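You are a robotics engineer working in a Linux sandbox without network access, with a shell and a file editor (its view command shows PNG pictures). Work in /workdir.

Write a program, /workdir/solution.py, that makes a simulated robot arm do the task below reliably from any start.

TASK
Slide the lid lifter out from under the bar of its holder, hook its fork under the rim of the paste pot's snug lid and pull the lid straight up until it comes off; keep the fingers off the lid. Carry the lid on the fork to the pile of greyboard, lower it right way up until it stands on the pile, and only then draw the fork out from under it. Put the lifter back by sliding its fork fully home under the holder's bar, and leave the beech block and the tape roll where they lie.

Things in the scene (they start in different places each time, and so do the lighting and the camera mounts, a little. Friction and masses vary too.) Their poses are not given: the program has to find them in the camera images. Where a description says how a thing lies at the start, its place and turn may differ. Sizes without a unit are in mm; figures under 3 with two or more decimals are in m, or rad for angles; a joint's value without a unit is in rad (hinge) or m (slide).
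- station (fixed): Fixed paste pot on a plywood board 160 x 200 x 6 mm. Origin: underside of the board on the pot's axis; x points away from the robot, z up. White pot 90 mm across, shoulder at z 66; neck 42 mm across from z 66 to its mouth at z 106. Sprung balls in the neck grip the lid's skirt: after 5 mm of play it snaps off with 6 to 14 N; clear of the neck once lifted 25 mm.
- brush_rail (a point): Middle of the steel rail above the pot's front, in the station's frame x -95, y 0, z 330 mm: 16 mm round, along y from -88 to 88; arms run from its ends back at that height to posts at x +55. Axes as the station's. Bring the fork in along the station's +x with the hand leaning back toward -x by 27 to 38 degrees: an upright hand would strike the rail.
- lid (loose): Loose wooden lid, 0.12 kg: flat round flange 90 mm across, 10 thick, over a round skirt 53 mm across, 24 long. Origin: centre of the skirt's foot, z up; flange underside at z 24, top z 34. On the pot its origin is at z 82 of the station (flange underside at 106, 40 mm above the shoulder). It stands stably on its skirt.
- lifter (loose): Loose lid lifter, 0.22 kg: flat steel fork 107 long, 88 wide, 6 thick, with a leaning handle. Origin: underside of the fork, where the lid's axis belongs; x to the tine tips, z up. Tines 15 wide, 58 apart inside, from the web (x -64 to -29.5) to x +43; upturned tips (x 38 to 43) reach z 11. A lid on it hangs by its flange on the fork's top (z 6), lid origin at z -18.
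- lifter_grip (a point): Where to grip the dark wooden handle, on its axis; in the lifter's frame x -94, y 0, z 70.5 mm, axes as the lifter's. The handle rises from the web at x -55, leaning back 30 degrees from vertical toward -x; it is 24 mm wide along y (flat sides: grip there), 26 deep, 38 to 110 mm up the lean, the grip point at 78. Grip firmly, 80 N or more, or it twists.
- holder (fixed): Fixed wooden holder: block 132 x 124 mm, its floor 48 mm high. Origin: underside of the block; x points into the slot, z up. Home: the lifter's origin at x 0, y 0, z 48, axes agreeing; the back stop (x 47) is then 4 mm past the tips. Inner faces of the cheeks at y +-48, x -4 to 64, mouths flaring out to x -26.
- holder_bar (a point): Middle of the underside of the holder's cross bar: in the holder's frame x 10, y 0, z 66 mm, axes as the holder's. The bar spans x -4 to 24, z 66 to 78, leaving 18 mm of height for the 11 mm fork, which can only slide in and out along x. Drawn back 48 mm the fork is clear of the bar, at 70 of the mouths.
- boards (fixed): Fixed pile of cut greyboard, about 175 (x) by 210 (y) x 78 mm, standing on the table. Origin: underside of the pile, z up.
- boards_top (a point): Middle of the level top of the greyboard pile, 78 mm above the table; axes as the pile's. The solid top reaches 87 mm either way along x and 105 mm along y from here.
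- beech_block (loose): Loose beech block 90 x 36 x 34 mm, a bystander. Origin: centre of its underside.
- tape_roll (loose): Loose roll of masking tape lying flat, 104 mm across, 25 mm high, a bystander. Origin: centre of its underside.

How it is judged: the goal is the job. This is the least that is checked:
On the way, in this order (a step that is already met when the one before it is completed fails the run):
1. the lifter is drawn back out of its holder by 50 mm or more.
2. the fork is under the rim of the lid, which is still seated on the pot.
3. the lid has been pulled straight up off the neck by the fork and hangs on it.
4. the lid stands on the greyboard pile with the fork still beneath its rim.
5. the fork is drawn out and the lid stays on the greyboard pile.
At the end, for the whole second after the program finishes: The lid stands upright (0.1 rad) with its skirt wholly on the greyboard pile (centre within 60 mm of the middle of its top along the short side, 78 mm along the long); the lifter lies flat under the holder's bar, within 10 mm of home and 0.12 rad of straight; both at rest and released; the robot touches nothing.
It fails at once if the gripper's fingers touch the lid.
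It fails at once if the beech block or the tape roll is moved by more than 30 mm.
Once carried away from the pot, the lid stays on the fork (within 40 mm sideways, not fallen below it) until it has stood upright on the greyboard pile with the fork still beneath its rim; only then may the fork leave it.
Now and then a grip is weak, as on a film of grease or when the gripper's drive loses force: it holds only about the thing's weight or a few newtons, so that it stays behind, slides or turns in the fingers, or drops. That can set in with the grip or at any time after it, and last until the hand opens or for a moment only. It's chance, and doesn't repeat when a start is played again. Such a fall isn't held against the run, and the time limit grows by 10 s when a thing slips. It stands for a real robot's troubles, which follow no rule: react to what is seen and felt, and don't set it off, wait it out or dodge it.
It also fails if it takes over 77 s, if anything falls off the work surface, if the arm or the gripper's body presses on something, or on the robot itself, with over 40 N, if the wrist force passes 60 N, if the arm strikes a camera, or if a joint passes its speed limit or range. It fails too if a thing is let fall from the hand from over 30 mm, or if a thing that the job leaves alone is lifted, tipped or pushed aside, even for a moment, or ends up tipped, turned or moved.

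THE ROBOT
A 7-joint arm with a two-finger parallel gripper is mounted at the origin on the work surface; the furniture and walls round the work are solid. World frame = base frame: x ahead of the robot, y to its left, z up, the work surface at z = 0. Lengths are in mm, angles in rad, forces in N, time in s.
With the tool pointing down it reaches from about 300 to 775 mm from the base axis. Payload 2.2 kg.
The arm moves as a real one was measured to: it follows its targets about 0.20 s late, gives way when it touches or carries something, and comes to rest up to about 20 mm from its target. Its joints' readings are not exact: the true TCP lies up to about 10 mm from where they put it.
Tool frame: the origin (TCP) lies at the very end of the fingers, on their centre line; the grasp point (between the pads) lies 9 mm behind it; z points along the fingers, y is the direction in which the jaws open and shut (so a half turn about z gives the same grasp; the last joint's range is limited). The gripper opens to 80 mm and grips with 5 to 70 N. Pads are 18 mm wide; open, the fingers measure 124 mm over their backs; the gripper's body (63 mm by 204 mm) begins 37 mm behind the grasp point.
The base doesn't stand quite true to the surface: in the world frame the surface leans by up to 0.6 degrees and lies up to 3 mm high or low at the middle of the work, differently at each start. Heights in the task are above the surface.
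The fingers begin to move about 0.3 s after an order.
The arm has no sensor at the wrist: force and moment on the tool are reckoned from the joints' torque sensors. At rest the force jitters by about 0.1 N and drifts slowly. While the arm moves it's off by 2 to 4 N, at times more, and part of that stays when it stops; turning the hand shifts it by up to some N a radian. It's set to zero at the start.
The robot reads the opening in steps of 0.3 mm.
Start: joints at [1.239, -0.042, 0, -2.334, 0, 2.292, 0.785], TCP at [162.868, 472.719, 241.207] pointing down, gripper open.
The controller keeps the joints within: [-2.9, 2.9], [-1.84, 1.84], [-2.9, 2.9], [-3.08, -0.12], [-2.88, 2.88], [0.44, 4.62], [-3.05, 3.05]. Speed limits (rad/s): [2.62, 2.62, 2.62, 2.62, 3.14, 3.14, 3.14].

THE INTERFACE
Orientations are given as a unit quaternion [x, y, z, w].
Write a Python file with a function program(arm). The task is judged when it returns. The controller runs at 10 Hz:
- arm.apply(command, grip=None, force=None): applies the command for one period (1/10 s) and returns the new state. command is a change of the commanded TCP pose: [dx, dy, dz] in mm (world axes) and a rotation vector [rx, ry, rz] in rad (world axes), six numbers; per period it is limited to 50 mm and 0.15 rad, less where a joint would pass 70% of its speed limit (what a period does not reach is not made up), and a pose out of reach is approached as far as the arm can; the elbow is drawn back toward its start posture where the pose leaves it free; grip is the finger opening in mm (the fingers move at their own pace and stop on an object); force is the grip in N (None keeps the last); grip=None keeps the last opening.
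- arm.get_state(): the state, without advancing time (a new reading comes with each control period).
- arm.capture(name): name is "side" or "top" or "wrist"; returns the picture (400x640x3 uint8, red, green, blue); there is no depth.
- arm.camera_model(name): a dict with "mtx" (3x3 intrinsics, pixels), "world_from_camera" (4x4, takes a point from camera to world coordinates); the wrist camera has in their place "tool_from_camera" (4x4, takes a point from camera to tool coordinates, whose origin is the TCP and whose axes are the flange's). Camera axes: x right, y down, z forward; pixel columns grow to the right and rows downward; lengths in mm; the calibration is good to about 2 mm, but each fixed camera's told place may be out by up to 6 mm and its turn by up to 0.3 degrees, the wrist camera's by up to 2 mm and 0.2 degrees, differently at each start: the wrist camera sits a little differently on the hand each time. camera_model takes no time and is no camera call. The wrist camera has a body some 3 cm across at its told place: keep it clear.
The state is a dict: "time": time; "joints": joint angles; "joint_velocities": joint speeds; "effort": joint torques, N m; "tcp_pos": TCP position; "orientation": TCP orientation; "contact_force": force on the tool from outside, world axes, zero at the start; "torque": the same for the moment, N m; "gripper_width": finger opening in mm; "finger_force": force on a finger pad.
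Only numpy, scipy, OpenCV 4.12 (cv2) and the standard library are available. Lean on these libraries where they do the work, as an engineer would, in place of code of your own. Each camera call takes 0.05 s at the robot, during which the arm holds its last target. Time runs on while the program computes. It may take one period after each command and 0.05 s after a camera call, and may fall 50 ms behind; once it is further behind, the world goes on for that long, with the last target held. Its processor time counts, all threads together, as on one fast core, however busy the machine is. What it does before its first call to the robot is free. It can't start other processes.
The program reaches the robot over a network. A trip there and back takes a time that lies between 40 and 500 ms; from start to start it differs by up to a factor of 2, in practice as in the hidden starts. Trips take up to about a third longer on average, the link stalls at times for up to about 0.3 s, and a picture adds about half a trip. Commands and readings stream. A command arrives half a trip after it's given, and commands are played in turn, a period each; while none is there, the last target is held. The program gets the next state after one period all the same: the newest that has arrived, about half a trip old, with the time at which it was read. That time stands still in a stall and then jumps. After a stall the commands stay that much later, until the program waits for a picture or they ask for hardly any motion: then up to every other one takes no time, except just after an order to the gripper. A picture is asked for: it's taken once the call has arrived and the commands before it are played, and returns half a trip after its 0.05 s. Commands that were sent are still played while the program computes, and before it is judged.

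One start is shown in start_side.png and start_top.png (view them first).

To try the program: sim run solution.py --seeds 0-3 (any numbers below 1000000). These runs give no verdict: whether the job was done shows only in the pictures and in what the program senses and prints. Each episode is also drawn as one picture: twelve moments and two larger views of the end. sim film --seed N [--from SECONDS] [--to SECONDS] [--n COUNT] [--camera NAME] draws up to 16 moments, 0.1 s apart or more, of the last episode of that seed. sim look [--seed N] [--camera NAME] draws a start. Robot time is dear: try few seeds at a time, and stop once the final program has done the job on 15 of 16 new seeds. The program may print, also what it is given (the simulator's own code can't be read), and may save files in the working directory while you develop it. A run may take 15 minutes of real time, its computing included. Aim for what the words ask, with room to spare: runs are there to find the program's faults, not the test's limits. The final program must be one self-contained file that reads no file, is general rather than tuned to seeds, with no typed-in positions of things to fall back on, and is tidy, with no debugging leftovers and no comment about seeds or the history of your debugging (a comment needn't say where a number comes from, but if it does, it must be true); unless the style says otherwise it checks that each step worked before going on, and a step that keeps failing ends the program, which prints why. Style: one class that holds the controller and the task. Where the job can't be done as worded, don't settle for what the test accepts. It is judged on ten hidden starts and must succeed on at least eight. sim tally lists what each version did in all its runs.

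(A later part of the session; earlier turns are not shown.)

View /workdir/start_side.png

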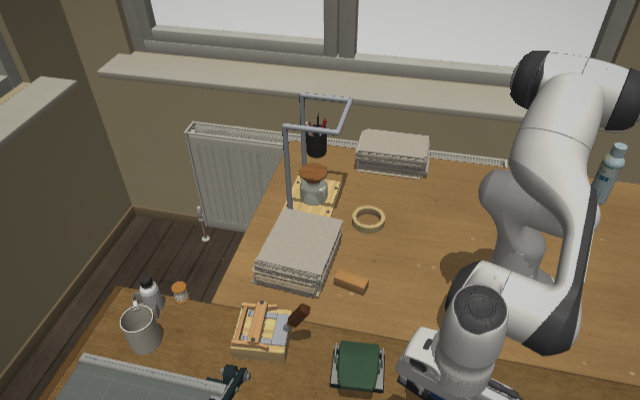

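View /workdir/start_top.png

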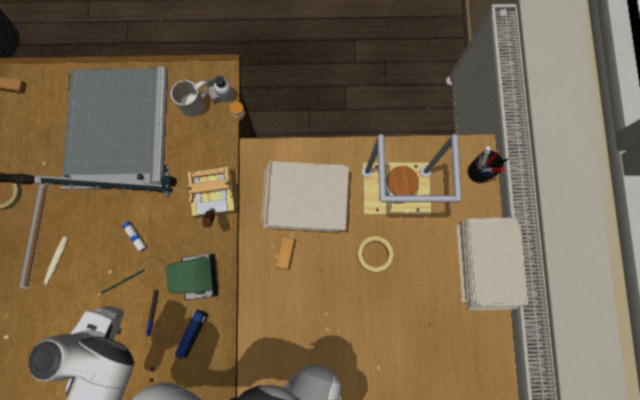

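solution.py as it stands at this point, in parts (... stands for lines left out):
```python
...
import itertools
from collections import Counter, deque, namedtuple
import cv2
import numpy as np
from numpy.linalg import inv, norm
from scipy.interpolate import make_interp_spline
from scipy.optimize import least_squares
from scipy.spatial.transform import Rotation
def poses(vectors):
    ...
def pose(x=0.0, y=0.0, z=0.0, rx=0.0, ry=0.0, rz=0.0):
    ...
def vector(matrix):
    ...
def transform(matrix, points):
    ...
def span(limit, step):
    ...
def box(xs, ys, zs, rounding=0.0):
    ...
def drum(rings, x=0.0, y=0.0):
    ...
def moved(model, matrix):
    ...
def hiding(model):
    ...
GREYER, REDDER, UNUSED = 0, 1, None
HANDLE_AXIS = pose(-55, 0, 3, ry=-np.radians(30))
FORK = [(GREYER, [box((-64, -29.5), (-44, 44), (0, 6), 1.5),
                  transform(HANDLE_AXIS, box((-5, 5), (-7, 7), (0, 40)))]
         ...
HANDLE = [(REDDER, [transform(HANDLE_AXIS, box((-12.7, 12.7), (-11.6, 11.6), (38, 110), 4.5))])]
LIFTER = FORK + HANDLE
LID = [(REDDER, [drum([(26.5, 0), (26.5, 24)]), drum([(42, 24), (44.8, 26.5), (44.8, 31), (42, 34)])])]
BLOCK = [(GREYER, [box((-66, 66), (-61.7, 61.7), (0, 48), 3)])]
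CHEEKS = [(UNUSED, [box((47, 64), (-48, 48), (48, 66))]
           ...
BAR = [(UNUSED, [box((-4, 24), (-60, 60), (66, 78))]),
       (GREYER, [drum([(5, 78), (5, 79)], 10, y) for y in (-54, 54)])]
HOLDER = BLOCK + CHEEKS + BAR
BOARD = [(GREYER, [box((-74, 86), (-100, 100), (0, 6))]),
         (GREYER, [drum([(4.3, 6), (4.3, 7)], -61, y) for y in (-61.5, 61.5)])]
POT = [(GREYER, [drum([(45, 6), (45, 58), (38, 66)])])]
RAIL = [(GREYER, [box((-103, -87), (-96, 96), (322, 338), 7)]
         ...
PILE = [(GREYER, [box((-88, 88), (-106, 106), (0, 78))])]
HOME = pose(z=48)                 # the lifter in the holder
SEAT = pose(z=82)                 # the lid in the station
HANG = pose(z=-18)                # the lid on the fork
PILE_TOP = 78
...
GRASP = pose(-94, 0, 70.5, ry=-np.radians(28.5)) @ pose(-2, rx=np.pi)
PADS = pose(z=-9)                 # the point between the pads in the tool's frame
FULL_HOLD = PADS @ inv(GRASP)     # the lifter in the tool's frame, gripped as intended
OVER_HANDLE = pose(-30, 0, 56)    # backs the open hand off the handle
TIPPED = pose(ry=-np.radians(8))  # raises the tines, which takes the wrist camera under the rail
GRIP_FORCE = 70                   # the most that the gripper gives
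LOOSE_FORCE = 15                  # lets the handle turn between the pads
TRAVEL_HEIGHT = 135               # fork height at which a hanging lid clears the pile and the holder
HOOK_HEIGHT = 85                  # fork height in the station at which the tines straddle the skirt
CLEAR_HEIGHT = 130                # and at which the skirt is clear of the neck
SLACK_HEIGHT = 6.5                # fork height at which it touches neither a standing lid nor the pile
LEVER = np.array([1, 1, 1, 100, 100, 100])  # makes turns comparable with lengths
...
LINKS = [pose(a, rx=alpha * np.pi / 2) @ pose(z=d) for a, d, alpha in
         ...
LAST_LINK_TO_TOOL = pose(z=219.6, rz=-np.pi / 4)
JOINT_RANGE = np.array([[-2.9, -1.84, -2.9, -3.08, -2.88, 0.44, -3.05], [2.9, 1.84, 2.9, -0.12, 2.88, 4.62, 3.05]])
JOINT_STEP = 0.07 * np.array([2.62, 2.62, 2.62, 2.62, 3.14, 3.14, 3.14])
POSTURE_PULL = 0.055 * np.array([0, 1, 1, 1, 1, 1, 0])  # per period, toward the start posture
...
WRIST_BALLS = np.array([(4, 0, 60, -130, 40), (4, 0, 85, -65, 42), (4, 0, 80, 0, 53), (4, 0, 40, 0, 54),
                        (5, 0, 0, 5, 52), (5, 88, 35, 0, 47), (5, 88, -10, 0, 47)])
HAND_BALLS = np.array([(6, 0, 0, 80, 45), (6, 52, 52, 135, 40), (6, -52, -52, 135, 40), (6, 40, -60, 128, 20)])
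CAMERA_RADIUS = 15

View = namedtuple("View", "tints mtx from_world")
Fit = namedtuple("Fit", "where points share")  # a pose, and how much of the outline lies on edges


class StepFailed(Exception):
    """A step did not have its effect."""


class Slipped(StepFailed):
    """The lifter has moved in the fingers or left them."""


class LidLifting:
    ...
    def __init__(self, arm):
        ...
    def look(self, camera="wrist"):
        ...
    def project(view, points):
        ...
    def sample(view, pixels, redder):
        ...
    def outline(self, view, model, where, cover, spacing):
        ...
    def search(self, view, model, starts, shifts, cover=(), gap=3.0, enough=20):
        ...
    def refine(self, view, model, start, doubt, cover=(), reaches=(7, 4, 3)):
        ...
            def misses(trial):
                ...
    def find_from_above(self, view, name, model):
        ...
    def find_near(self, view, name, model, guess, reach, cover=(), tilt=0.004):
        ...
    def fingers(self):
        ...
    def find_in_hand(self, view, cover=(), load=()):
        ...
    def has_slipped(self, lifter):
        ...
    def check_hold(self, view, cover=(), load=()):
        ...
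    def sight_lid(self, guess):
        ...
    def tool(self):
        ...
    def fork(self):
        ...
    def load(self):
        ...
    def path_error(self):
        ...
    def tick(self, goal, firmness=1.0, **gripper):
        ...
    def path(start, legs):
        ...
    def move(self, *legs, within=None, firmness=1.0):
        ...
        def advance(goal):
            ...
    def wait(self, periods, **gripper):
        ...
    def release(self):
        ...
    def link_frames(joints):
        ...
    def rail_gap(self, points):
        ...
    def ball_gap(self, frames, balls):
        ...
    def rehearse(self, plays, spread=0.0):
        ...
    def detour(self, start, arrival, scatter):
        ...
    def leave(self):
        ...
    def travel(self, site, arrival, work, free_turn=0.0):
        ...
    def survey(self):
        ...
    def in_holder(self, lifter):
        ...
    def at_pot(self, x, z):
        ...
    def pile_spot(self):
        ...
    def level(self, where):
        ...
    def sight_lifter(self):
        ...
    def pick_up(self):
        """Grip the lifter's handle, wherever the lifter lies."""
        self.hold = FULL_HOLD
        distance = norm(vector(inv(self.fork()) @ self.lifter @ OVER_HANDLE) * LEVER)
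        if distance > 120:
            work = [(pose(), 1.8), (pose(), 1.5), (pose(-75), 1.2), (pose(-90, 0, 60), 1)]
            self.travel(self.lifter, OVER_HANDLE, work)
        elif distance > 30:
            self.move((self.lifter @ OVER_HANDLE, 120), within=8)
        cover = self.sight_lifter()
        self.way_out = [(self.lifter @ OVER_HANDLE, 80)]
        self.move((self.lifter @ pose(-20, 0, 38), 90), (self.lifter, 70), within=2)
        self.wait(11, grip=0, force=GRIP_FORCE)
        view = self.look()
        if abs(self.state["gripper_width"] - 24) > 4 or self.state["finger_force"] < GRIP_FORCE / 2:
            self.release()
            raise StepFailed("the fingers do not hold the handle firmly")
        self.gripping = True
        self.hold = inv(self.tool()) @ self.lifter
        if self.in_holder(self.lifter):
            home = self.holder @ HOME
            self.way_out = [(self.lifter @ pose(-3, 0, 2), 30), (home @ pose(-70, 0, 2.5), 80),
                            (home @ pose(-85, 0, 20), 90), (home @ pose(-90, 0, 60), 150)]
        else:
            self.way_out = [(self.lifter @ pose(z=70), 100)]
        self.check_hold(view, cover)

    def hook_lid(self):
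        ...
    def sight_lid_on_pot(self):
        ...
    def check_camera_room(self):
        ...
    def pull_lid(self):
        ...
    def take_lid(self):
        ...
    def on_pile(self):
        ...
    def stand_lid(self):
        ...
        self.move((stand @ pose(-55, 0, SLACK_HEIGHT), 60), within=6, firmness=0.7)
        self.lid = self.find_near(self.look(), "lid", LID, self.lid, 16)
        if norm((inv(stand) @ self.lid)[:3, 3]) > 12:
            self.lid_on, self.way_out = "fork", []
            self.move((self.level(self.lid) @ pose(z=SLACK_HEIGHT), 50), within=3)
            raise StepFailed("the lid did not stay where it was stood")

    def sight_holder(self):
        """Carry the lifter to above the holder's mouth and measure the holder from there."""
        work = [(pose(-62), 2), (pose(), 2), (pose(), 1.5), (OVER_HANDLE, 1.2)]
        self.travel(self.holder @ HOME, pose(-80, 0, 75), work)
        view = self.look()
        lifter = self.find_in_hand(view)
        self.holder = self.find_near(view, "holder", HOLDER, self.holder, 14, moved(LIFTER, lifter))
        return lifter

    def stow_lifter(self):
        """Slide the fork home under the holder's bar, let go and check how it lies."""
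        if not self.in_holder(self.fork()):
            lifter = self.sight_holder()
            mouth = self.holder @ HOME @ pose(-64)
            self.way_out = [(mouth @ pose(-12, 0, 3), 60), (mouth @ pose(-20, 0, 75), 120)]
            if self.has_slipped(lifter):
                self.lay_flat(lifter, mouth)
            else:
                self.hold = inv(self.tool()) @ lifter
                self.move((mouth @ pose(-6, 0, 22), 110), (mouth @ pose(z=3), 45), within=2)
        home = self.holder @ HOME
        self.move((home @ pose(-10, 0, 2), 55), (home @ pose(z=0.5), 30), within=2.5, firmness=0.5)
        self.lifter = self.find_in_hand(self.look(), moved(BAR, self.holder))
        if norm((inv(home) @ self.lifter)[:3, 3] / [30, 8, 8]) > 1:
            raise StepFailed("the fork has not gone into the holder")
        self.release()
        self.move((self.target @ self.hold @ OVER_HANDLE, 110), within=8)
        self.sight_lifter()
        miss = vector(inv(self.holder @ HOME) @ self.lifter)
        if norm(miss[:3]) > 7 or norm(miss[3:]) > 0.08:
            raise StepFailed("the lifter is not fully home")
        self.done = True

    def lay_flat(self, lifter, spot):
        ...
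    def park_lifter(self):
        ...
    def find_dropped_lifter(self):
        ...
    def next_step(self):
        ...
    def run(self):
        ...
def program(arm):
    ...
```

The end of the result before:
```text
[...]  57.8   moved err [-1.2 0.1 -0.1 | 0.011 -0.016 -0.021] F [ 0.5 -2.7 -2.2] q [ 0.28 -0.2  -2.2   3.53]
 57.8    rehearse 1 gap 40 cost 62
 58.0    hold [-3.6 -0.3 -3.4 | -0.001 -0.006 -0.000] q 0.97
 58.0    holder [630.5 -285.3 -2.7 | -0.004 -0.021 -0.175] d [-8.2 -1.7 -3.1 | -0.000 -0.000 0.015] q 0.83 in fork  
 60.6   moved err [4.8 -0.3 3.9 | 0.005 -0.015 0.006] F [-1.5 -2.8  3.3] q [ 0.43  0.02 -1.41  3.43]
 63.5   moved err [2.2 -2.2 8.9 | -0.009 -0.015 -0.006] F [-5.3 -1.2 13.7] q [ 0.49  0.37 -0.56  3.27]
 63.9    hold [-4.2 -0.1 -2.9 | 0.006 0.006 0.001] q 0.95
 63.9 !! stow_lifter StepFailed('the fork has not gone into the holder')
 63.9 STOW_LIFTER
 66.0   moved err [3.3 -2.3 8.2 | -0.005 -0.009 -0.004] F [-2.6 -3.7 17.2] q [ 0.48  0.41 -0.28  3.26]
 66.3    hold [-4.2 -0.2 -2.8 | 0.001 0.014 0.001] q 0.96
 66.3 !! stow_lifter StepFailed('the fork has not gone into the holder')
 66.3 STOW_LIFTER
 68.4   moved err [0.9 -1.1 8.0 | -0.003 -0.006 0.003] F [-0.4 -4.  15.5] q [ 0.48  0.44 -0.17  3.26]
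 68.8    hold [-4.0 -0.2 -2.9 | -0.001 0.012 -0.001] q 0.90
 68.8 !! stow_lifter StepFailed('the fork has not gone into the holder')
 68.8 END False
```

```bash
cd /workdir && sed -n 255,545p solution.py
```

```bash
cd /workdir && ls -t d | head -20; cat show.py post.py trk.py; for f in $(ls -t d/*.txt | head -3); do echo $f; grep -A30 STOW $f | head -22; done
```

```text
                return np.sum((self.project(view, transform(start @ pose(*trial), points)) - edges) * normals, 1)

            change = least_squares(lambda trial: np.r_[np.arcsinh(2 * misses(trial)[found]) / 2, trial / doubt],
                                   change, x_scale=doubt, method="lm", ftol=1e-3, max_nfev=60).x
        fitting = found & (np.abs(misses(change)) < 1.5)
        return Fit(start @ pose(*change), fitting.sum(), fitting.mean())

    def find_from_above(self, view, name, model):
        """Search the surface in front of the robot for a fixture that faces it."""
        rough, _ = self.search(view, model, [pose(600, rz=turn) for turn in span(0.3, 0.15)],
                               [span(175, 7), span(420, 7), [0]], gap=2.5)
        close, score = self.search(view, model, [rough @ pose(rz=turn) for turn in span(0.18, 0.03)],
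                                   [span(12, 2), span(12, 2), [0]], gap=2.0)
        if score < 0.5:
            raise StepFailed(f"the {name} is not seen from above")
        return self.refine(view, model, close, [10, 10, 0.1, 1e-4, 1e-4, 0.1], reaches=(3, 2)).where

    def find_near(self, view, name, model, guess, reach, cover=(), tilt=0.004):
        """Measure, in a wrist picture, a thing that lies within reach, and about tilt, of the guess."""
        cover = list(cover) + self.fingers()
        rough, _ = self.search(view, model, [guess], [span(reach, 2), span(reach, 2), span(reach * 0.6, 3)], cover)
        fit = self.refine(view, model, rough, [10, 10, 10, tilt, tilt, 0.05], cover)
        if fit.share < 0.35:
            raise StepFailed(f"the {name} is not seen where it should be")
        return fit.where

    def fingers(self):
        """The fingers as shapes that hide what is behind them."""
        inner = self.state["gripper_width"] / 2
        finger = np.vstack([box((-11, 11), (inner, inner + 16), (-18, 0)),
                            box((-12, 12), (inner, inner + 28), (-50, -45))])
        return moved([(UNUSED, [finger, finger * [1, -1, 1]])], self.tool())

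    def find_in_hand(self, view, cover=(), load=()):
        """The gripped lifter's pose, with a load hanging on it. Between flat pads it can only slide and pitch."""
        model, cover = moved(FORK + list(load) + HANDLE, inv(GRASP)), list(cover) + self.fingers()
        doubt = [3, 1, 3, 0.01, 0.1, 0.01]
        fit = self.refine(view, model, self.fork() @ GRASP, doubt, cover)
        if fit.share > 0.7:
            return fit.where @ inv(GRASP)
        # Either the fork is hard to tell from its background, or it lies elsewhere.
        starts = [self.fork() @ GRASP @ pose(ry=-droop) for droop in np.arange(-0.3, 1.2, 0.04)]
        rough, _ = self.search(view, model, starts, [span(14, 2), [0], np.arange(-9, 40, 3)], cover, enough=200)
        other = self.refine(view, model, rough, doubt, cover)
        if other.points > 1.25 * fit.points + 10 and other.share > 0.4:
            return other.where @ inv(GRASP)
        if fit.points < 25:
            raise Slipped("the lifter is not seen in the hand")
        return self.fork()

    def has_slipped(self, lifter):
        slip = vector(inv(self.tool() @ PADS) @ lifter @ GRASP)
        return norm(slip[:3]) > 12 or norm(slip[3:]) > 0.1

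    def check_hold(self, view, cover=(), load=()):
        """Measure how the lifter lies in the hand, and make sure that it can be worked with so."""
        lifter = self.find_in_hand(view, cover, load)
        if self.has_slipped(lifter):
            raise Slipped("the lifter has moved in the fingers")
        self.hold = inv(self.tool()) @ lifter

    def sight_lid(self, guess):
        """Measure the lid and the fork in one picture; return the lid's place in the fork's frame."""
        view = self.look()
        try:
            self.lid = self.find_near(view, "lid", LID, guess, 16, moved(HANDLE, self.fork()))
        except StepFailed:
            self.check_hold(view, load=moved(LID, HANG) if self.lid_on == "fork" else ())
            raise
        self.check_hold(view, moved(LID, self.lid))
        return (inv(self.fork()) @ self.lid)[:3, 3]

    # ---- Arm control ----

    def tool(self):
        return pose(*self.state["tcp_pos"], *Rotation.from_quat(self.state["orientation"]).as_rotvec())

    def fork(self):
        """Where the fork is, or would be if the lifter were in the hand."""
        return self.tool() @ self.hold

    def load(self):
        """The force on the tool beyond what it read when it was last in the open."""
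        return self.state["contact_force"] - self.free_force

    def path_error(self):
        """The way from the fork to the nearest point of its recent path, whatever the arm's lag is."""
        path = np.array([vector(target @ self.hold) for target in self.recent_targets]) - vector(self.fork())
        legs = np.diff(path, axis=0)
        along = -np.sum(path[:-1] * legs * LEVER ** 2, 1) / (np.sum((legs * LEVER) ** 2, 1) + 1e-9)
        errors = path[:-1] + along.clip(0, 1)[:, None] * legs
        return errors[norm(errors * LEVER, axis=1).argmin()]

    def tick(self, goal, firmness=1.0, **gripper):
        """One period toward the fork's goal, trimming out the arm's sag and friction as firmly as asked."""
        error = self.path_error()
        error = np.sign(error) * np.maximum(np.abs(error) - 0.3 / LEVER, 0)
        on_its_way = np.array([0.3, 0.5, 0.8, 1.0, 1.0]) @ np.array(self.recent_trims)
        pace = norm((goal - vector(self.target @ self.hold)) * LEVER)
        trim = np.clip(0.7 / (1 + pace / 12) * (error - on_its_way), -5 / LEVER, 5 / LEVER) * firmness
        load = self.load()
        if norm(load) > 14:
            trim[:3] -= min(trim[:3] @ load, 0) * load / norm(load) ** 2  # no trimming into a contact
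        aim = pose(*(goal + trim)) @ inv(self.hold)
        turn = Rotation.from_matrix(aim[:3, :3] @ self.target[:3, :3].T).as_rotvec()
        self.state = self.arm.apply(np.r_[aim[:3, 3] - self.target[:3, 3], turn], **gripper)
        self.target = pose(*goal) @ inv(self.hold)
        self.recent_targets.append(self.target)
        self.recent_trims.append(trim)
        if self.gripping and self.state["gripper_width"] < 15:
            self.gripping = False
            self.lifter = None
            raise Slipped("the lifter has left the fingers")

    @staticmethod
    def path(start, legs):
        """Goals, one a period, along legs of (pose, speed), with corners, start and stop rounded off."""
        goals = [vector(start)]
        for where, speed in legs:
            way = vector(where) - goals[-1]
            periods = int(np.ceil(10 * max(norm(way[:3]) / speed, norm(way[3:]) / min(speed / 200, 0.7), 0.1)))
            goals.extend(np.linspace(goals[-1], goals[-1] + way, periods + 1)[1:])
        padded = np.pad(goals, ((3, 4), (0, 0)), mode="edge")
        return np.array([np.convolve(column, np.array([1, 2, 3, 2, 1]) / 9, "valid") for column in padded.T]).T

    def move(self, *legs, within=None, firmness=1.0):
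        """Take the fork along legs, waiting whenever it strays; then give it a while to settle to within."""
        force_limit = max(24, norm(self.load()) + 4)

        def advance(goal):
            self.tick(goal, firmness)
            if norm(self.load()) > force_limit:
                raise StepFailed("the arm met something on its way")

        waits = 30
        for goal in self.path(self.target @ self.hold, legs):
            advance(goal)
            while norm(self.load()) < 14 and norm(self.path_error() * LEVER * firmness) > 20:
                waits -= 1
                if not waits:
                    raise StepFailed("the arm does not follow its path")
                advance(goal)
        for _ in range(11 if within else 0):
            advance(goal)
            if norm((goal - vector(self.fork())) * LEVER) < within:
                break

    def wait(self, periods, **gripper):
        for _ in range(periods):
            self.tick(vector(self.target @ self.hold), 0.0, **gripper)

    def release(self):
        self.gripping, self.slipped, self.way_out = False, False, []
        self.wait(9, grip=80)

    # ---- Choosing a way that keeps the wrist off the rail ----

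    @staticmethod
    def link_frames(joints):
        """The seven link frames for each row of joint angles."""
        turns = np.tile(np.eye(4), (*joints.shape, 1, 1))
        turns[..., 0, 0] = turns[..., 1, 1] = np.cos(joints)
        turns[..., 1, 0] = np.sin(joints)
        turns[..., 0, 1] = -turns[..., 1, 0]
        return np.stack(list(itertools.accumulate((LINKS @ turns).swapaxes(0, 1), np.matmul)), 1)

    def rail_gap(self, points):
        """Distance from points to the surface of the rail and its arms."""
        x, y, z = np.moveaxis(transform(inv(self.station), points), -1, 0)
        front = np.hypot(x + 95, np.maximum(np.abs(y) - 88, 0))
        arms = np.hypot(x - x.clip(-95, 55), np.abs(y) - 88)
        return np.hypot(np.minimum(front, arms), z - 330) - 8

    def ball_gap(self, frames, balls):
        centres = frames[:, balls[:, 0], :3] @ np.c_[balls[:, 1:4], np.ones(len(balls))][..., None]
        return (self.rail_gap(centres[..., 0]) - balls[:, 4]).min(1)

    def rehearse(self, plays, spread=0.0):
        """Play (route, work) pairs of fork goals on a model of the controller, all at once.

        Return for each the wrist's least gap to the rail and a cost. With a spread, each play gets its
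        own small errors, to show up the routes that only work by luck.
        """
        transfer = np.array([len(route) for route, _ in plays])
        total = transfer + [len(work) for _, work in plays]
        goals = np.array([np.pad(np.vstack(play), ((0, total.max() - length), (0, 0)), "edge")
                          for play, length in zip(plays, total)])
        goals += spread * self.random.uniform(-3, 3, (len(plays), 1, 6)) / LEVER * [1, 1, 0.5, 0.5, 0.5, 1]
        pull_rate = POSTURE_PULL * (1 + spread * self.random.uniform(-0.2, 0.2, (len(plays), 1)))
        tools = (poses(goals.reshape(-1, 6)) @ inv(self.hold)).reshape(len(plays), -1, 4, 4)
        joints = np.tile(self.state["joints"], (len(plays), 1))
        gap, danger, effort = np.full(len(plays), np.inf), np.zeros(len(plays)), 0.25 * transfer
        for period in range(total.max()):
            frames = self.link_frames(joints)
            tool, goal = frames[:, 6] @ LAST_LINK_TO_TOOL, tools[:, period]
            axes = frames[..., :3, 2]
            levers = np.cross(axes, tool[:, None, :3, 3] - frames[..., :3, 3]) / 1000
            jacobian = np.concatenate([levers, axes], 2).swapaxes(1, 2)
            turn = goal[:, :3, :3] @ tool[:, :3, :3].swapaxes(1, 2)
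            way = np.c_[(goal - tool)[:, :3, 3] / 1000, (turn - turn.swapaxes(1, 2))[:, [2, 0, 1], [1, 2, 0]] / 2]
            pull = (self.start_joints - joints) * pull_rate
            damped = jacobian @ jacobian.swapaxes(1, 2) + 2.5e-5 * np.eye(6)
            step = pull + (jacobian.swapaxes(1, 2)
                           @ np.linalg.solve(damped, way[..., None] - jacobian @ pull[..., None]))[..., 0]
            haste = np.abs(step / JOINT_STEP).max(1)
            working, running = period >= transfer, period < total
            joints = (joints + step * (running / np.maximum(haste, 1))[:, None]).clip(*JOINT_RANGE)
            effort += running * np.minimum(haste, 2) ** 2 * np.where(working, 2.0, 0.5) * (period > 2)
            if period % 2 == 0:
                gap = np.minimum(gap, self.ball_gap(frames, WRIST_BALLS))
                to_limit = np.minimum(joints - JOINT_RANGE[0], JOINT_RANGE[1] - joints).min(1)
                danger = np.maximum(danger, 5 * np.maximum(20 - self.ball_gap(frames, HAND_BALLS), 0) * ~working
                                    + 700 * np.maximum(0.12 - to_limit, 0))
        contortion = np.maximum(np.abs(joints[:, [1, 4, 5]] - [0, 0, 3]) - [0.6, 1.2, 0.4], 0).sum(1)
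        return gap, 0.1 * np.maximum(35 - gap, 0) ** 2 + danger + effort + 60 * contortion

    def detour(self, start, arrival, scatter):
        """Legs that stay on the robot's side of the pot, varied at random by the share scatter."""
        most_tilt = 0.1 if self.lid_on == "fork" else 0.4
        start, end, legs = vector(start), vector(arrival), []
        for (x, y, z, _, _, turn), freedom in ((start, 0.5), ((start + end) / 2, 2), (end, 1)):
            back, aside, up, tilt, twist = scatter * self.random.uniform([0, -100, 0, -0.15, -0.5],
                                                                         [40, 100, 90, most_tilt, 0.5])
            x = max(min(x, self.station[0, 3] - 125) - back, 430)
            y = np.clip(y + aside * freedom, -350, 400)
            where = pose(x, y, max(z, TRAVEL_HEIGHT) + up, rz=turn + twist * freedom) @ pose(ry=tilt)
            legs.append((where, 250))
        return legs + [(arrival, 200)]

    def leave(self):
        if self.way_out:
            self.move(*self.way_out)
            self.way_out = []

    def travel(self, site, arrival, work, free_turn=0.0):
        """Bring the fork to arrival in a posture that suits the work there, a list of (pose, seconds).

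        The poses are in the frame site, which may be turned by up to free_turn; return the turn chosen.
        """
        self.leave()
        for attempt in range(3):
            start, choices, plays = self.target @ self.hold, [], []
            for scatter in np.linspace(0, 3, 128 if attempt == 0 else 320).clip(0, 1):
                turn = pose(rz=scatter * self.random.uniform(-free_turn, free_turn))
                legs = self.detour(start, site @ turn @ arrival, scatter)
                stops = [vector(site @ turn @ where) for where in [arrival] * 2 + [where for where, _ in work]]
                times = np.cumsum([0, 0.6] + [seconds for _, seconds in work])
                choices.append((turn, legs))
                plays.append((self.path(start, legs), make_interp_spline(times, stops, 1)(np.arange(0, times[-1], 0.1))))
            best = np.argsort(self.rehearse(plays)[1] + [60 * abs(turn[1, 0]) for turn, _ in choices])[:12]
            costs = self.rehearse([plays[index] for index in best.repeat(4)], 1.0)[1].reshape(-1, 4)
            index = best[np.argmin(costs.mean(1) + 0.15 * np.arange(12))]
            turn, legs = choices[index]
            self.move(*legs, within=7)
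            self.free_force = self.state["contact_force"]
            gap, cost = self.rehearse([(np.empty((0, 6)), plays[index][1])])
            if gap[0] > 12 - 5 * attempt and cost[0] < 100 * (attempt + 1):
                return turn
        raise StepFailed("no posture was found that keeps the wrist off the rail")

    # ---- The job ----

    def survey(self):
        """Find the holder, the station and the pile."""
        view = self.look("top")
        stowed = BLOCK + moved(FORK, HOME) + CHEEKS + hiding(BAR) + moved(HANDLE, HOME)
        self.holder = self.find_from_above(view, "holder", stowed)
        self.station = self.find_from_above(view, "pot", BOARD[:1] + hiding(POT) + moved(LID, SEAT) + RAIL)
        self.pile = self.find_from_above(view, "greyboard pile", PILE)
        self.lifter, self.lid = self.holder @ HOME, self.station @ SEAT

    def in_holder(self, lifter):
        return norm((inv(self.holder @ HOME) @ lifter)[:3, 3] / [70, 20, 15]) < 1

    def at_pot(self, x, z):
        """A fork pose on the line of approach to the pot."""
        return self.station @ self.approach @ pose(x, 0, z)

    def pile_spot(self):
        """Where on the pile the lid goes: a little off its middle, away from the rail."""
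        return self.pile @ pose(0, 25 * np.sign(self.pile[1, 3] - self.station[1, 3]), PILE_TOP)

    def level(self, where):
        """A frame at a place, turned as the fork is meant to be now."""
        return pose(*where[:3, 3], *vector(self.target @ self.hold)[3:])

    def sight_lifter(self):
        """Measure the lifter lying below the open hand, and the holder if it is in it; return what hides it."""
        view = self.look()
        if not self.in_holder(self.lifter):
            cover = moved(LID, self.lid) if self.lid_on == "fork" else []
```

```text
rf31537.pkl
r3da18b.pkl
r0af4c2.pkl
r3da18b.txt
r0af4c2.txt
rf31537.txt
ex1.pkl
p0.pkl
import sys,pickle,glob,os
from solution import *
f=sys.argv[1] if len(sys.argv)>1 and sys.argv[1]!='-' else max(glob.glob('d/r*.pkl'),key=os.path.getmtime)
d=pickle.load(open(f,'rb'));o=LidLifting.__new__(LidLifting);out=[]
sel=[int(a) for a in sys.argv[2:]] or range(len(d['pics']))
for i in sel:
    p=d['pics'][i];o.state=p['state'];m=p['model']
    v=View(np.zeros((400,640),np.float32),m['mtx'],inv(o.tool()@m['tool_from_camera'] if p['cam']=='wrist' else m['world_from_camera']))
    im=p['im'][...,::-1].copy()
    for j,(model,st,w,cov,q) in enumerate(p['fits']):
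        pts,_,_=o.outline(v,model,w,cov,4.)
        for u in o.project(v,transform(w,pts)): cv2.circle(im,tuple(np.round(u).astype(int)),0,[(0,255,0),(255,0,0),(0,0,255)][j%3],-1)
    cv2.putText(im,'%d %s %.1f'%(i,p['stage'],p['state']['time']),(5,390),0,.6,(255,255,255),2);out.append(im)
k=3 if len(out)<=12 else 4
while len(out)%k: out.append(out[0]*0)
cv2.imwrite('a.png',np.vstack([np.hstack(out[i:i+k]) for i in range(0,len(out),k)]))
import glob,pickle,os
from clr import report
for f in sorted(glob.glob('d/r*.raw')):
    d=dict(log=[],pics=[]);h=open(f,'rb')
    while 1:
        try: k,v=pickle.load(h)
        except Exception: break
        (d['pics'][-1]['fits'] if k=='fit' else d[k]).append(v)
    pickle.dump(d,open(f[:-3]+'pkl','wb'));os.remove(f);print(f[:-4],report(f[:-3]+'pkl'))
import sys,pickle,glob,os
from solution import *
np.set_printoptions(precision=2,suppress=True,linewidth=220)
f=sys.argv[1] if sys.argv[1]!='-' else max(glob.glob('d/r*.pkl'),key=os.path.getmtime)
L=pickle.load(open(f,'rb'))['log'];t0,t1,k=float(sys.argv[2]),float(sys.argv[3]),int(sys.argv[4])
for s in [s for s in L if t0<=s['time']<=t1][::k]:
    T=pose(*s['tcp_pos'],*Rotation.from_quat(s['orientation']).as_rotvec())
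    g=vector(s['target']@s['hold']);e=vector(T@s['hold'])-g
    print('%.2f %-9s'%(s['time'],s['stage']),g[:3].round(0),'e',e[:3].round(1),(e[3:]*100).round(1),'F',s['contact_force'].round(1),s['joints'],s['gripper_width'].__round__(1),round(s['finger_force']))
d/r3da18b.txt
 45.7 STOW_LIFTER
 47.2   moved err [9.1 2.0 -12.2 | 0.017 -0.015 -0.003] F [ 0.6 -4.3 -4. ] q [-0.39  1.46 -0.1   3.07]
 47.2    rehearse 128 gap -10 cost 234
 52.2   moved err [-4.0 -1.2 3.9 | -0.017 -0.006 -0.008] F [-0.3 -1.7 -3.6] q [-0.19 -1.97  0.05  3.19]
 52.2    rehearse 1 gap -8 cost 184
 52.2    rehearse 320 gap 40 cost 147
 57.8   moved err [-1.2 0.1 -0.1 | 0.011 -0.016 -0.021] F [ 0.5 -2.7 -2.2] q [ 0.28 -0.2  -2.2   3.53]
 57.8    rehearse 1 gap 40 cost 62
 58.0    hold [-3.6 -0.3 -3.4 | -0.001 -0.006 -0.000] q 0.97
 58.0    holder [630.5 -285.3 -2.7 | -0.004 -0.021 -0.175] d [-8.2 -1.7 -3.1 | -0.000 -0.000 0.015] q 0.83 in fork  
 60.6   moved err [4.8 -0.3 3.9 | 0.005 -0.015 0.006] F [-1.5 -2.8  3.3] q [ 0.43  0.02 -1.41  3.43]
 63.5   moved err [2.2 -2.2 8.9 | -0.009 -0.015 -0.006] F [-5.3 -1.2 13.7] q [ 0.49  0.37 -0.56  3.27]
 63.9    hold [-4.2 -0.1 -2.9 | 0.006 0.006 0.001] q 0.95
 63.9 !! stow_lifter StepFailed('the fork has not gone into the holder')
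 63.9 STOW_LIFTER
 66.0   moved err [3.3 -2.3 8.2 | -0.005 -0.009 -0.004] F [-2.6 -3.7 17.2] q [ 0.48  0.41 -0.28  3.26]
 66.3    hold [-4.2 -0.2 -2.8 | 0.001 0.014 0.001] q 0.96
 66.3 !! stow_lifter StepFailed('the fork has not gone into the holder')
 66.3 STOW_LIFTER
 68.4   moved err [0.9 -1.1 8.0 | -0.003 -0.006 0.003] F [-0.4 -4.  15.5] q [ 0.48  0.44 -0.17  3.26]
 68.8    hold [-4.0 -0.2 -2.9 | -0.001 0.012 -0.001] q 0.90
 68.8 !! stow_lifter StepFailed('the fork has not gone into the holder')
d/r0af4c2.txt
 41.3 STOW_LIFTER
 42.8   moved err [10.0 -4.0 -12.2 | -0.013 -0.003 0.008] F [ 2.2 -3.4  0.6] q [-0.21 -0.07  1.19  2.88]
 42.8    rehearse 128 gap 160 cost 12
 46.4   moved err [-4.6 3.5 -0.9 | 0.016 0.019 0.012] F [ 0.9 -4.4  0.7] q [-0.29  1.43 -0.07  3.06]
 46.4    rehearse 1 gap 373 cost 3
 46.6    hold [-1.7 0.4 0.9 | 0.002 -0.018 0.001] q 1.00
 46.6    holder [619.6 208.0 7.6 | 0.010 -0.013 -0.085] d [1.9 -2.8 -2.6 | -0.000 -0.001 0.002] q 0.98 in fork  
 49.2   moved err [-0.2 -0.3 1.5 | -0.002 -0.003 -0.003] F [ 0.9 -3.9  1.2] q [-0.42  2.1  -0.26  3.27]
 52.1   moved err [-1.7 3.0 -1.2 | -0.001 -0.001 0.003] F [-7.2 -3.1  7.1] q [-0.46  2.36 -0.33  3.23]
 52.5    hold [-1.9 0.4 1.0 | -0.001 -0.021 0.004] q 0.97
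 54.6   moved err [4.8 2.2 -3.3 | -0.004 -0.010 -0.000] F [ 1.1 -3.8  2.6] q [-0.33  2.02 -0.25  3.13]
 54.8    holder [614.8 207.5 5.7 | 0.009 -0.016 -0.087] d [-4.8 -0.8 -1.8 | -0.001 -0.003 -0.002] q 1.00 in fork  
 54.8    lifter [616.4 209.2 54.5 | 0.004 -0.002 -0.086] d [4.1 -0.2 1.9 | -0.002 0.011 0.002] q 1.00 in fork  
 54.8    holder [614.5 207.3 5.8 | 0.004 -0.002 -0.088] d [-0.2 -0.3 0.1 | -0.000 -0.001 -0.002] q 0.88 in fork  
 54.8 END True
d/rf31537.txt
 41.1 STOW_LIFTER
 42.7   moved err [19.5 1.8 -38.8 | 0.015 0.001 0.006] F [-2.2 -4.2 -2.8] q [ 0.15 -0.15 -1.06  2.77]
 42.7    rehearse 128 gap 138 cost 15
 46.0   moved err [2.2 6.1 -2.0 | -0.008 0.002 0.024] F [-2.3 -3.1 -1.6] q [-0.3  -1.11 -0.68  3.21]
 46.0    rehearse 1 gap 138 cost 7
 46.4    hold [1.0 -0.9 -0.8 | 0.002 -0.007 -0.014] q 1.00
 46.4    holder [591.0 -23.7 6.7 | 0.004 -0.023 0.195] d [1.2 -1.8 1.9 | -0.000 -0.002 -0.005] q 0.94 in fork  
 48.8   moved err [-0.5 -0.2 0.7 | -0.001 0.003 0.002] F [-1.6 -2.3  0.2] q [-0.3  -2.03  0.08  3.48]
 50.7   moved err [-0.3 0.0 1.5 | -0.001 -0.010 -0.001] F [-2.7 -2.7 -0.9] q [-0.4  -2.15  0.52  3.45]
 51.0    hold [0.3 -0.7 -0.1 | 0.004 -0.004 -0.014] q 0.98
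 53.1   moved err [5.6 -2.1 1.1 | 0.006 -0.016 0.006] F [-1.6 -2.9  0.4] q [-0.25 -1.52  0.59  3.29]
 53.3    holder [585.3 -23.3 3.2 | 0.003 -0.024 0.199] d [-5.6 1.4 -3.3 | -0.002 -0.001 0.004] q 0.99 in fork  
 53.3    lifter [586.8 -24.3 52.0 | -0.004 -0.014 0.196] d [2.5 -1.3 1.2 | -0.004 0.019 -0.005] q 0.99 in fork  
 53.3    holder [585.2 -23.7 2.5 | -0.004 -0.015 0.196] d [-0.1 -0.3 -0.7 | -0.000 -0.001 -0.003] q 0.97 in fork  
 53.3 END True
```

```bash
cd /workdir && python3 show.py d/r3da18b.pkl 11 12 13 14; python3 -c "
import pickle
for f in ['r3da18b','r0af4c2']:
  print([(i,p['stage'],round(p['state']['time'],1)) for i,p in enumerate(pickle.load(open('d/'+f+'.pkl','rb'))['pics'])])" ; cat t9.py
```

View /workdir/a.png

```text
[(0, 'survey', 0.2), (1, 'pick_up', 8.5), (2, 'pick_up', 12.4), (3, 'hook_lid', 22.2), (4, 'hook_lid', 24.6), (5, 'hook_lid', 26.8), (6, 'pull_lid', 28.9), (7, 'pull_lid', 30.8), (8, 'stand_lid', 39.2), (9, 'stand_lid', 42.0), (10, 'stand_lid', 43.0), (11, 'stand_lid', 45.7), (12, 'stow_lifter', 58.0), (13, 'stow_lifter', 63.9), (14, 'stow_lifter', 66.3), (15, 'stow_lifter', 68.8)]
[(0, 'survey', 0.3), (1, 'pick_up', 7.0), (2, 'pick_up', 10.8), (3, 'hook_lid', 17.9), (4, 'hook_lid', 19.9), (5, 'hook_lid', 22.7), (6, 'pull_lid', 25.6), (7, 'pull_lid', 27.2), (8, 'stand_lid', 34.6), (9, 'stand_lid', 37.5), (10, 'stand_lid', 38.8), (11, 'stand_lid', 41.3), (12, 'stow_lifter', 46.6), (13, 'stow_lifter', 52.5), (14, 'stow_lifter', 54.8)]
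from solution import *
import pickle,glob
np.set_printoptions(precision=1,suppress=True,linewidth=220)
K=np.array([1,1,1,100,100,100])
class A:
    def __init__(s,p): s.p=p
    def capture(s,n): return s.p['im']
    def get_state(s): return s.p['state']
    def camera_model(s,n): return s.p['model']
def mk(p):
    o=LidLifting.__new__(LidLifting);o.arm=A(p);return o,o.look(p['cam'])
if __name__=='__main__':
 L=pickle.load(open('d/r4b9117.pkl','rb'))['log']
 for s in L:
    if 26<s['time']<28.6 or 41.5<s['time']:
        T=pose(*s['tcp_pos'],*Rotation.from_quat(s['orientation']).as_rotvec());st=[l['station'] for l in L if 25<l['time']<26][0]
        r=transform(inv(T)@st,np.array([[-95,y,330.] for y in (-88,0,88)]));print(round(s['time'],1),r.ravel(),s['contact_force'],s['torque'])
 for f in sorted(glob.glob('old/r*.pkl'))+sorted(glob.glob('d/r*.pkl')):
    P=pickle.load(open(f,'rb'))['pics'];print(f);D=[10,10,10,.03,.03,.05]
    o,v=mk(P[1]);L1=o.refine(v,LIFTER,P[1]['fits'][1][2],D,moved(BAR,P[1]['fits'][2][2])+o.fingers());H1=o.refine(v,HOLDER,P[1]['fits'][2][2],D,moved(LIFTER,L1.where)+o.fingers())
    o,v=mk(P[2]);L2=o.refine(v,LIFTER,L1.where,D,moved(BAR,H1.where)+o.fingers(),(12,7,4,3));H2=o.refine(v,HOLDER,H1.where,D,moved(LIFTER,L2.where)+o.fingers())
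    print('  L1',vector(L1.where)*K,'H1/L1',vector(inv(L1.where)@H1.where@HOME)*K,'L2/L1',vector(inv(L1.where)@L2.where)*K,'H2/L2',vector(inv(L2.where)@H2.where@HOME)*K,'grip',vector(inv(L1.where@GRASP)@L2.where@GRASP)[:3],[round(x.share*100) for x in(L1,H1,L2,H2)])
    for i,p in enumerate(P):
        if len(p['fits'])>1 and len(p['fits'][1][0])==4 and p['stage']=='hook_lid':
            o,v=mk(p);cov=moved(LIFTER,p['fits'][0][2]@inv(GRASP))+o.fingers();S=o.refine(v,BOARD+hiding(POT)+moved(LID,SEAT),p['fits'][1][2],D,cov)
            out=[]
            for j in (1,2):
                o,v=mk(P[i+j]);l=o.refine(v,LID,P[i+j]['fits'][0][2],[10,10,10,.01,.01,.05],moved(HANDLE,P[i+j]['fits'][1][2]@inv(GRASP)));cov=moved(LIFTER,P[i+j]['fits'][1][2]@inv(GRASP))+moved(LID,l.where)+o.fingers()
                B=o.refine(v,BOARD+hiding(POT),S.where,D,cov);out+=[vector(inv(S.where@SEAT)@l.where)[:3],'B',vector(inv(S.where)@B.where)*K]
            print('  S',vector(S.where)*K,round(S.share,2),'lid',*out);break
```

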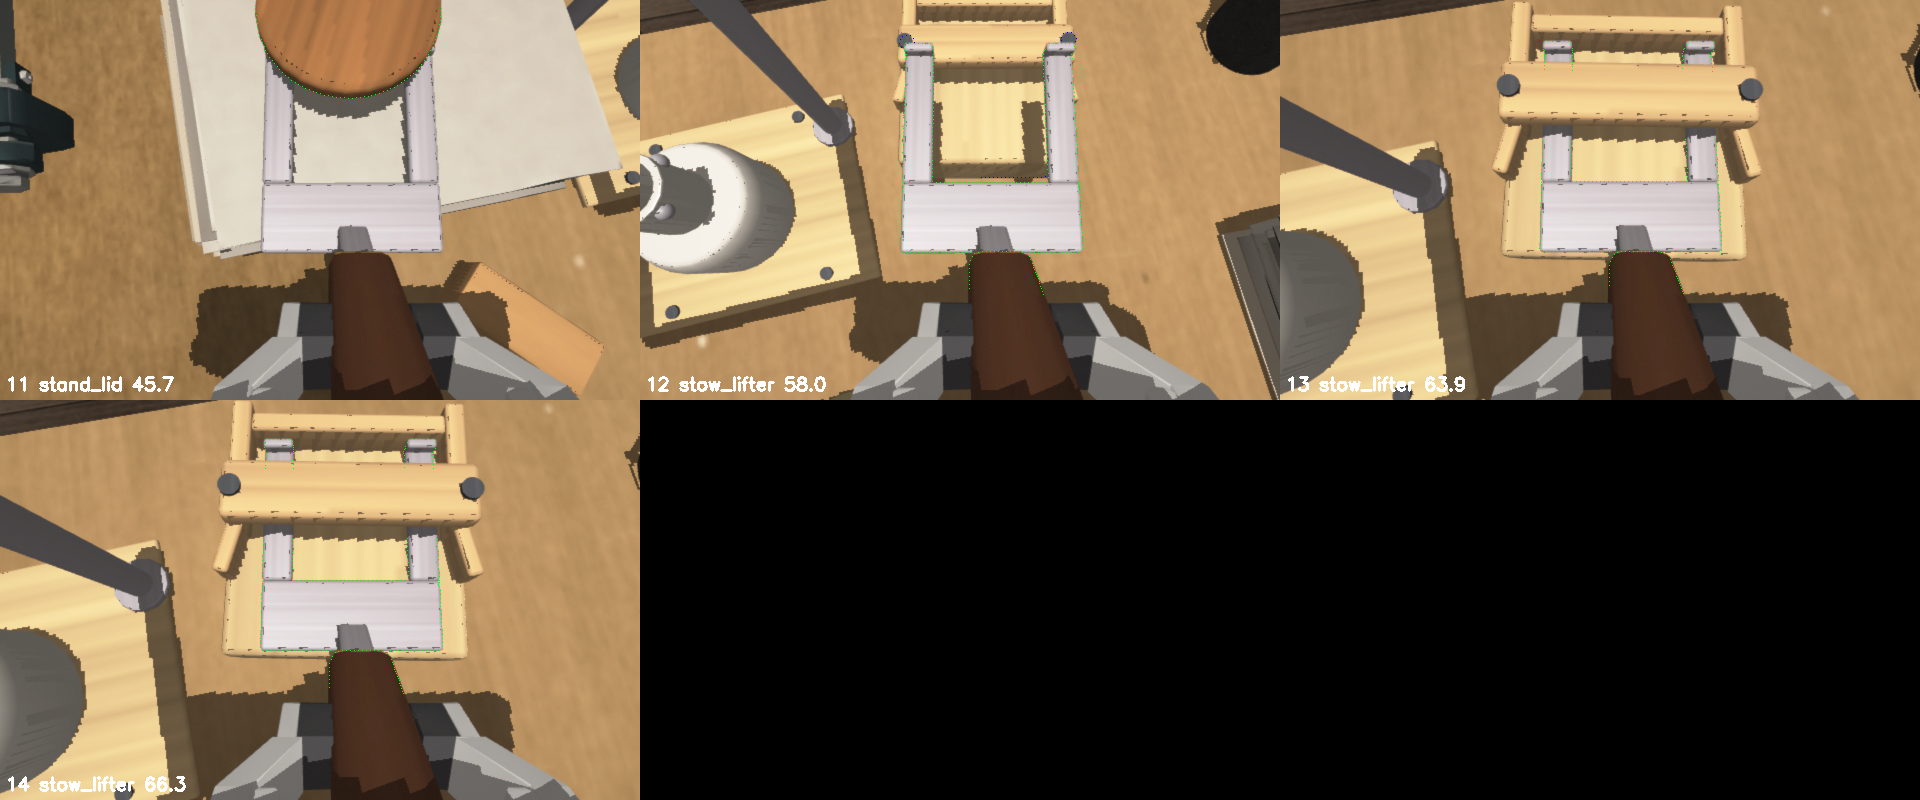

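```bash
cd /workdir && cat > t20.py <<'E'
from t9 import *
for f,i in [('r3da18b',13),('r3da18b',14),('r3da18b',15),('r0af4c2',13),('rf31537',-2)]:
    P=pickle.load(open('d/'+f+'.pkl','rb'))['pics'];p=P[i];o,v=mk(p)
    H=[q for q in P if q['stage']=='stow_lifter'][0]['fits'][-1][2]
    L=p['fits'][0][2]@inv(GRASP)
    H2=o.find_near(v,'h',HOLDER,H,12,moved(LIFTER,L))
    print(f,vector(inv(H@HOME)@L)*K,vector(inv(H2@HOME)@L)*K)
    for x,z in((-64,3),(-55,6),(-55,12),(-50,8)):
        print('   ',x,z,o.project(v,transform(L@inv(HOME@pose(x,0,z)),np.array([[10,54,78.],[10,-54,78],[-66,61,48]]))).ravel())
E
python3 t20.py
```

```text
r3da18b [ 4.5 -2.   9.7 -0.3 -2.4 -0.3] [ 1.7 -1.8  1.5 -0.1 -1.8  1.8]
    -64 3 [237.7 -40.1 462.5 -39.5 232.5 133.5]
    -55 6 [238.5 -18.6 461.2 -18.1 233.3 151.6]
    -55 12 [241.2  -9.3 456.5  -8.8 235.9 154.9]
    -50 8 [239.1  -6.3 460.3  -5.8 233.8 161.7]
r3da18b [ 4.4 -2.3  9.7 -0.3 -2.9 -0.4] [ 1.9 -1.9  1.8 -0.2 -2.1  1.6]
    -64 3 [238.5 -42.8 464.9 -42.6 233.4 131.9]
    -55 6 [239.3 -21.1 463.5 -20.9 234.1 150. ]
    -55 12 [242.  -11.7 458.7 -11.5 236.8 153.2]
    -50 8 [239.9  -8.6 462.5  -8.5 234.7 160.1]
r3da18b [ 1.9 -1.2  9.4 -0.3 -2.3  0.4] [-0.9 -0.4  1.3 -0.2 -1.7  2.6]
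    -64 3 [238.5 -42.4 464.7 -42.7 233.5 132. ]
    -55 6 [239.3 -20.7 463.4 -21.  234.3 150.1]
    -55 12 [242.1 -11.3 458.6 -11.6 237.  153.4]
    -50 8 [239.9  -8.3 462.4  -8.6 234.9 160.2]
r0af4c2 [-1.8  2.5 -1.2 -0.3  0.4 -0.2] [ 2.7  2.2  0.4 -0.1  0.7  0. ]
    -64 3 [245.2 -33.5 460.9 -32.5 237.9 132.8]
    -55 6 [245.7 -13.1 459.8 -12.2 238.4 150.4]
    -55 12 [248.1  -4.1 455.3  -3.2 240.8 153.9]
    -50 8 [246.1  -1.4 458.9  -0.5 238.8 160.2]
rf31537 [-0.   0.1 -0.4 -0.1 -0.8  0.2] [ 2.6 -1.1  1.2  0.  -0.3 -0.5]
    -64 3 [234.7 -43.7 456.1 -47.1 231.6 127.7]
    -55 6 [235.7 -22.6 455.2 -25.9 232.6 145.6]
    -55 12 [238.6 -13.2 450.8 -16.4 235.3 149.1]
    -50 8 [236.4 -10.5 454.5 -13.8 233.3 155.6]
```

```bash
cd /workdir && cp solution.py v4.py && cat > e.py <<'E'
exec(open('ed.py').read())
block("    def travel(self","    # ---- The job",'''    def choose_route(self, site, arrival, work, free_turn, count):
        """The best of count random routes: its cost, its turn of the site, its legs and the work's goals."""
        start, choices, plays = self.target @ self.hold, [], []
        times = np.cumsum([0, 0.6] + [seconds for _, seconds in work])
        for scatter in np.linspace(0, 3, count).clip(0, 1):
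            turn = pose(rz=scatter * self.random.uniform(-free_turn, free_turn))
            legs = self.detour(start, site @ turn @ arrival, scatter)
            stops = [vector(site @ turn @ where) for where in [arrival] * 2 + [where for where, _ in work]]
            goals = make_interp_spline(times, stops, 1)(np.arange(0, times[-1], 0.1))
            choices.append((turn, legs, goals))
            plays.append((self.path(start, legs), goals))
        best = np.argsort(self.rehearse(plays)[1] + [60 * abs(turn[1, 0]) for turn, _, _ in choices])[:12]
        costs = self.rehearse([plays[index] for index in best.repeat(4)], 1.0)[1].reshape(-1, 4).mean(1)
        rank = np.argmin(costs + 0.15 * np.arange(12))
        return Route(costs[rank], *choices[best[rank]])

    def travel(self, site, arrival, work, free_turn=0.0):
        """Bring the fork to arrival in a posture that suits the work there, a list of (pose, seconds).

        The poses are in the frame site, which may be turned by up to free_turn; return the turn chosen.
        """
        self.leave()
        for attempt in range(3):
            routes = []
            for count, good_enough in ((128, 100), (320, 160), (320, np.inf)):
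                routes.append(self.choose_route(site, arrival, work, free_turn, count))
                route = min(routes, key=lambda route: route.cost)
                if route.cost < good_enough:
                    break
            self.move(*route.legs, within=7)
            self.free_force = self.state["contact_force"]
            gap, cost = self.rehearse([(np.empty((0, 6)), route.work)])
            if gap[0] > 12 - 5 * attempt and cost[0] < 100 * (attempt + 1):
                return route.turn
        raise StepFailed("no posture was found that keeps the wrist off the rail")

''')
rep('''

class StepFailed''','''Route = namedtuple("Route", "cost turn legs work")


class StepFailed''')
block("    def sight_holder(self","        self.release()\n        self.move((self.target @ self.hold @ OVER",'''    def enter_holder(self):
        """Carry the lifter to the holder, lower it at the mouth and slide it in, nearly home."""
        work = [(pose(-62), 2), (pose(), 2), (pose(), 1.5), (OVER_HANDLE, 1.2)]
        self.travel(self.holder @ HOME, pose(-80, 0, 75), work)
        view = self.look()
        lifter = self.find_in_hand(view)
        self.holder = self.find_near(view, "holder", HOLDER, self.holder, 14, moved(LIFTER, lifter))
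        home = self.holder @ HOME
        self.way_out = [(home @ pose(-76, 0, 3), 60), (home @ pose(-84, 0, 75), 120)]
        if self.has_slipped(lifter):
            self.lay_flat(lifter, home @ pose(-64))
        else:
            self.hold = inv(self.tool()) @ lifter
            self.move((home @ pose(-70, 0, 22), 110), (home @ pose(-64, 0, 2.5), 45), within=2.5)
        self.move((home @ pose(-12, 0, 1.5), 55), (home @ pose(-3, 0, 0.5), 30), within=3, firmness=0.5)

    def stow_lifter(self):
        """Slide the fork home under the holder's bar, let go and check how it lies."""
        if not self.in_holder(self.fork()):
            self.enter_holder()
        for _ in range(3):
            view = self.look()
            self.lifter = self.find_in_hand(view, moved(BAR, self.holder))
            self.hold = inv(self.tool()) @ self.lifter
            self.holder = self.find_near(view, "holder", HOLDER, self.holder, 14, moved(LIFTER, self.lifter))
            if norm((inv(self.holder @ HOME) @ self.lifter)[:3, 3] / [5, 7, 7]) < 1:
                break
            self.move((self.holder @ HOME @ pose(z=1), 40), within=2.5, firmness=0.5)
        else:
            raise StepFailed("the fork does not go home into the holder")
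''')
save()
E
python3 e.py; export OMP_NUM_THREADS=1 OPENBLAS_NUM_THREADS=1; time python3 fake.py 120
```

```text
t [22.4  43.19 44.5  47.2  50.5  52.34 55.7 ]
clr [  3.67  18.11  35.16  39.81  41.87  42.88 100.69]
cam [ 2.13  4.17  4.54  6.54  8.8  10.67 32.02]
l7 [ 9.5  12.26 13.49 15.5  17.31 17.52 91.25]
lim [0.01 0.05 0.11 0.15 0.21 0.24 0.33]
et [ 7.16  9.34  9.95 13.01 22.78 36.69 60.39]
ew [ 5.87  6.18  6.66  8.09 11.1  13.13 16.16]
n [4.   4.   4.   4.   4.   4.43 8.  ]
ct [0.81 0.81 0.82 0.86 1.11 1.47 2.54]
q2 [0.37 0.48 0.55 0.66 0.77 0.89 1.25]
low [190.59 191.23 192.62 211.8  230.11 232.34 243.96]
done 0.9916666666666667
20 t 56 clr 4 cam 2 n 6 take_lid [[663.9, 223.19, 0.1], [620.9, -81.76, 0.07], [606.64, -315.6, -0.1]] []
54 t 45 clr 26 cam 7 n 5 take_lid [[595.29, 181.2, 0.22], [641.94, -261.57, -0.19], [659.53, -37.64, -0.01]] []
100 t 53 clr 38 cam 6 n 5 pick_up [[640.05, -320.92, -0.16], [648.22, -56.78, 0.21], [662.89, 247.55, 0.05]] []
106 t 22 clr 101 cam 32 n 8 pick_up [[600.34, -36.61, -0.09], [596.1, 185.96, -0.09], [589.42, -233.38, 0.07]] ['take_lid: the arm does not follow its path; t', 'take_lid: the arm does not follow its path; t', 'Gave up at take_lid: the arm does not follow ']
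Counter({'stow_lifter': 1})

real	2m14.468s
user	8m8.372s
sys	0m21.668s
```

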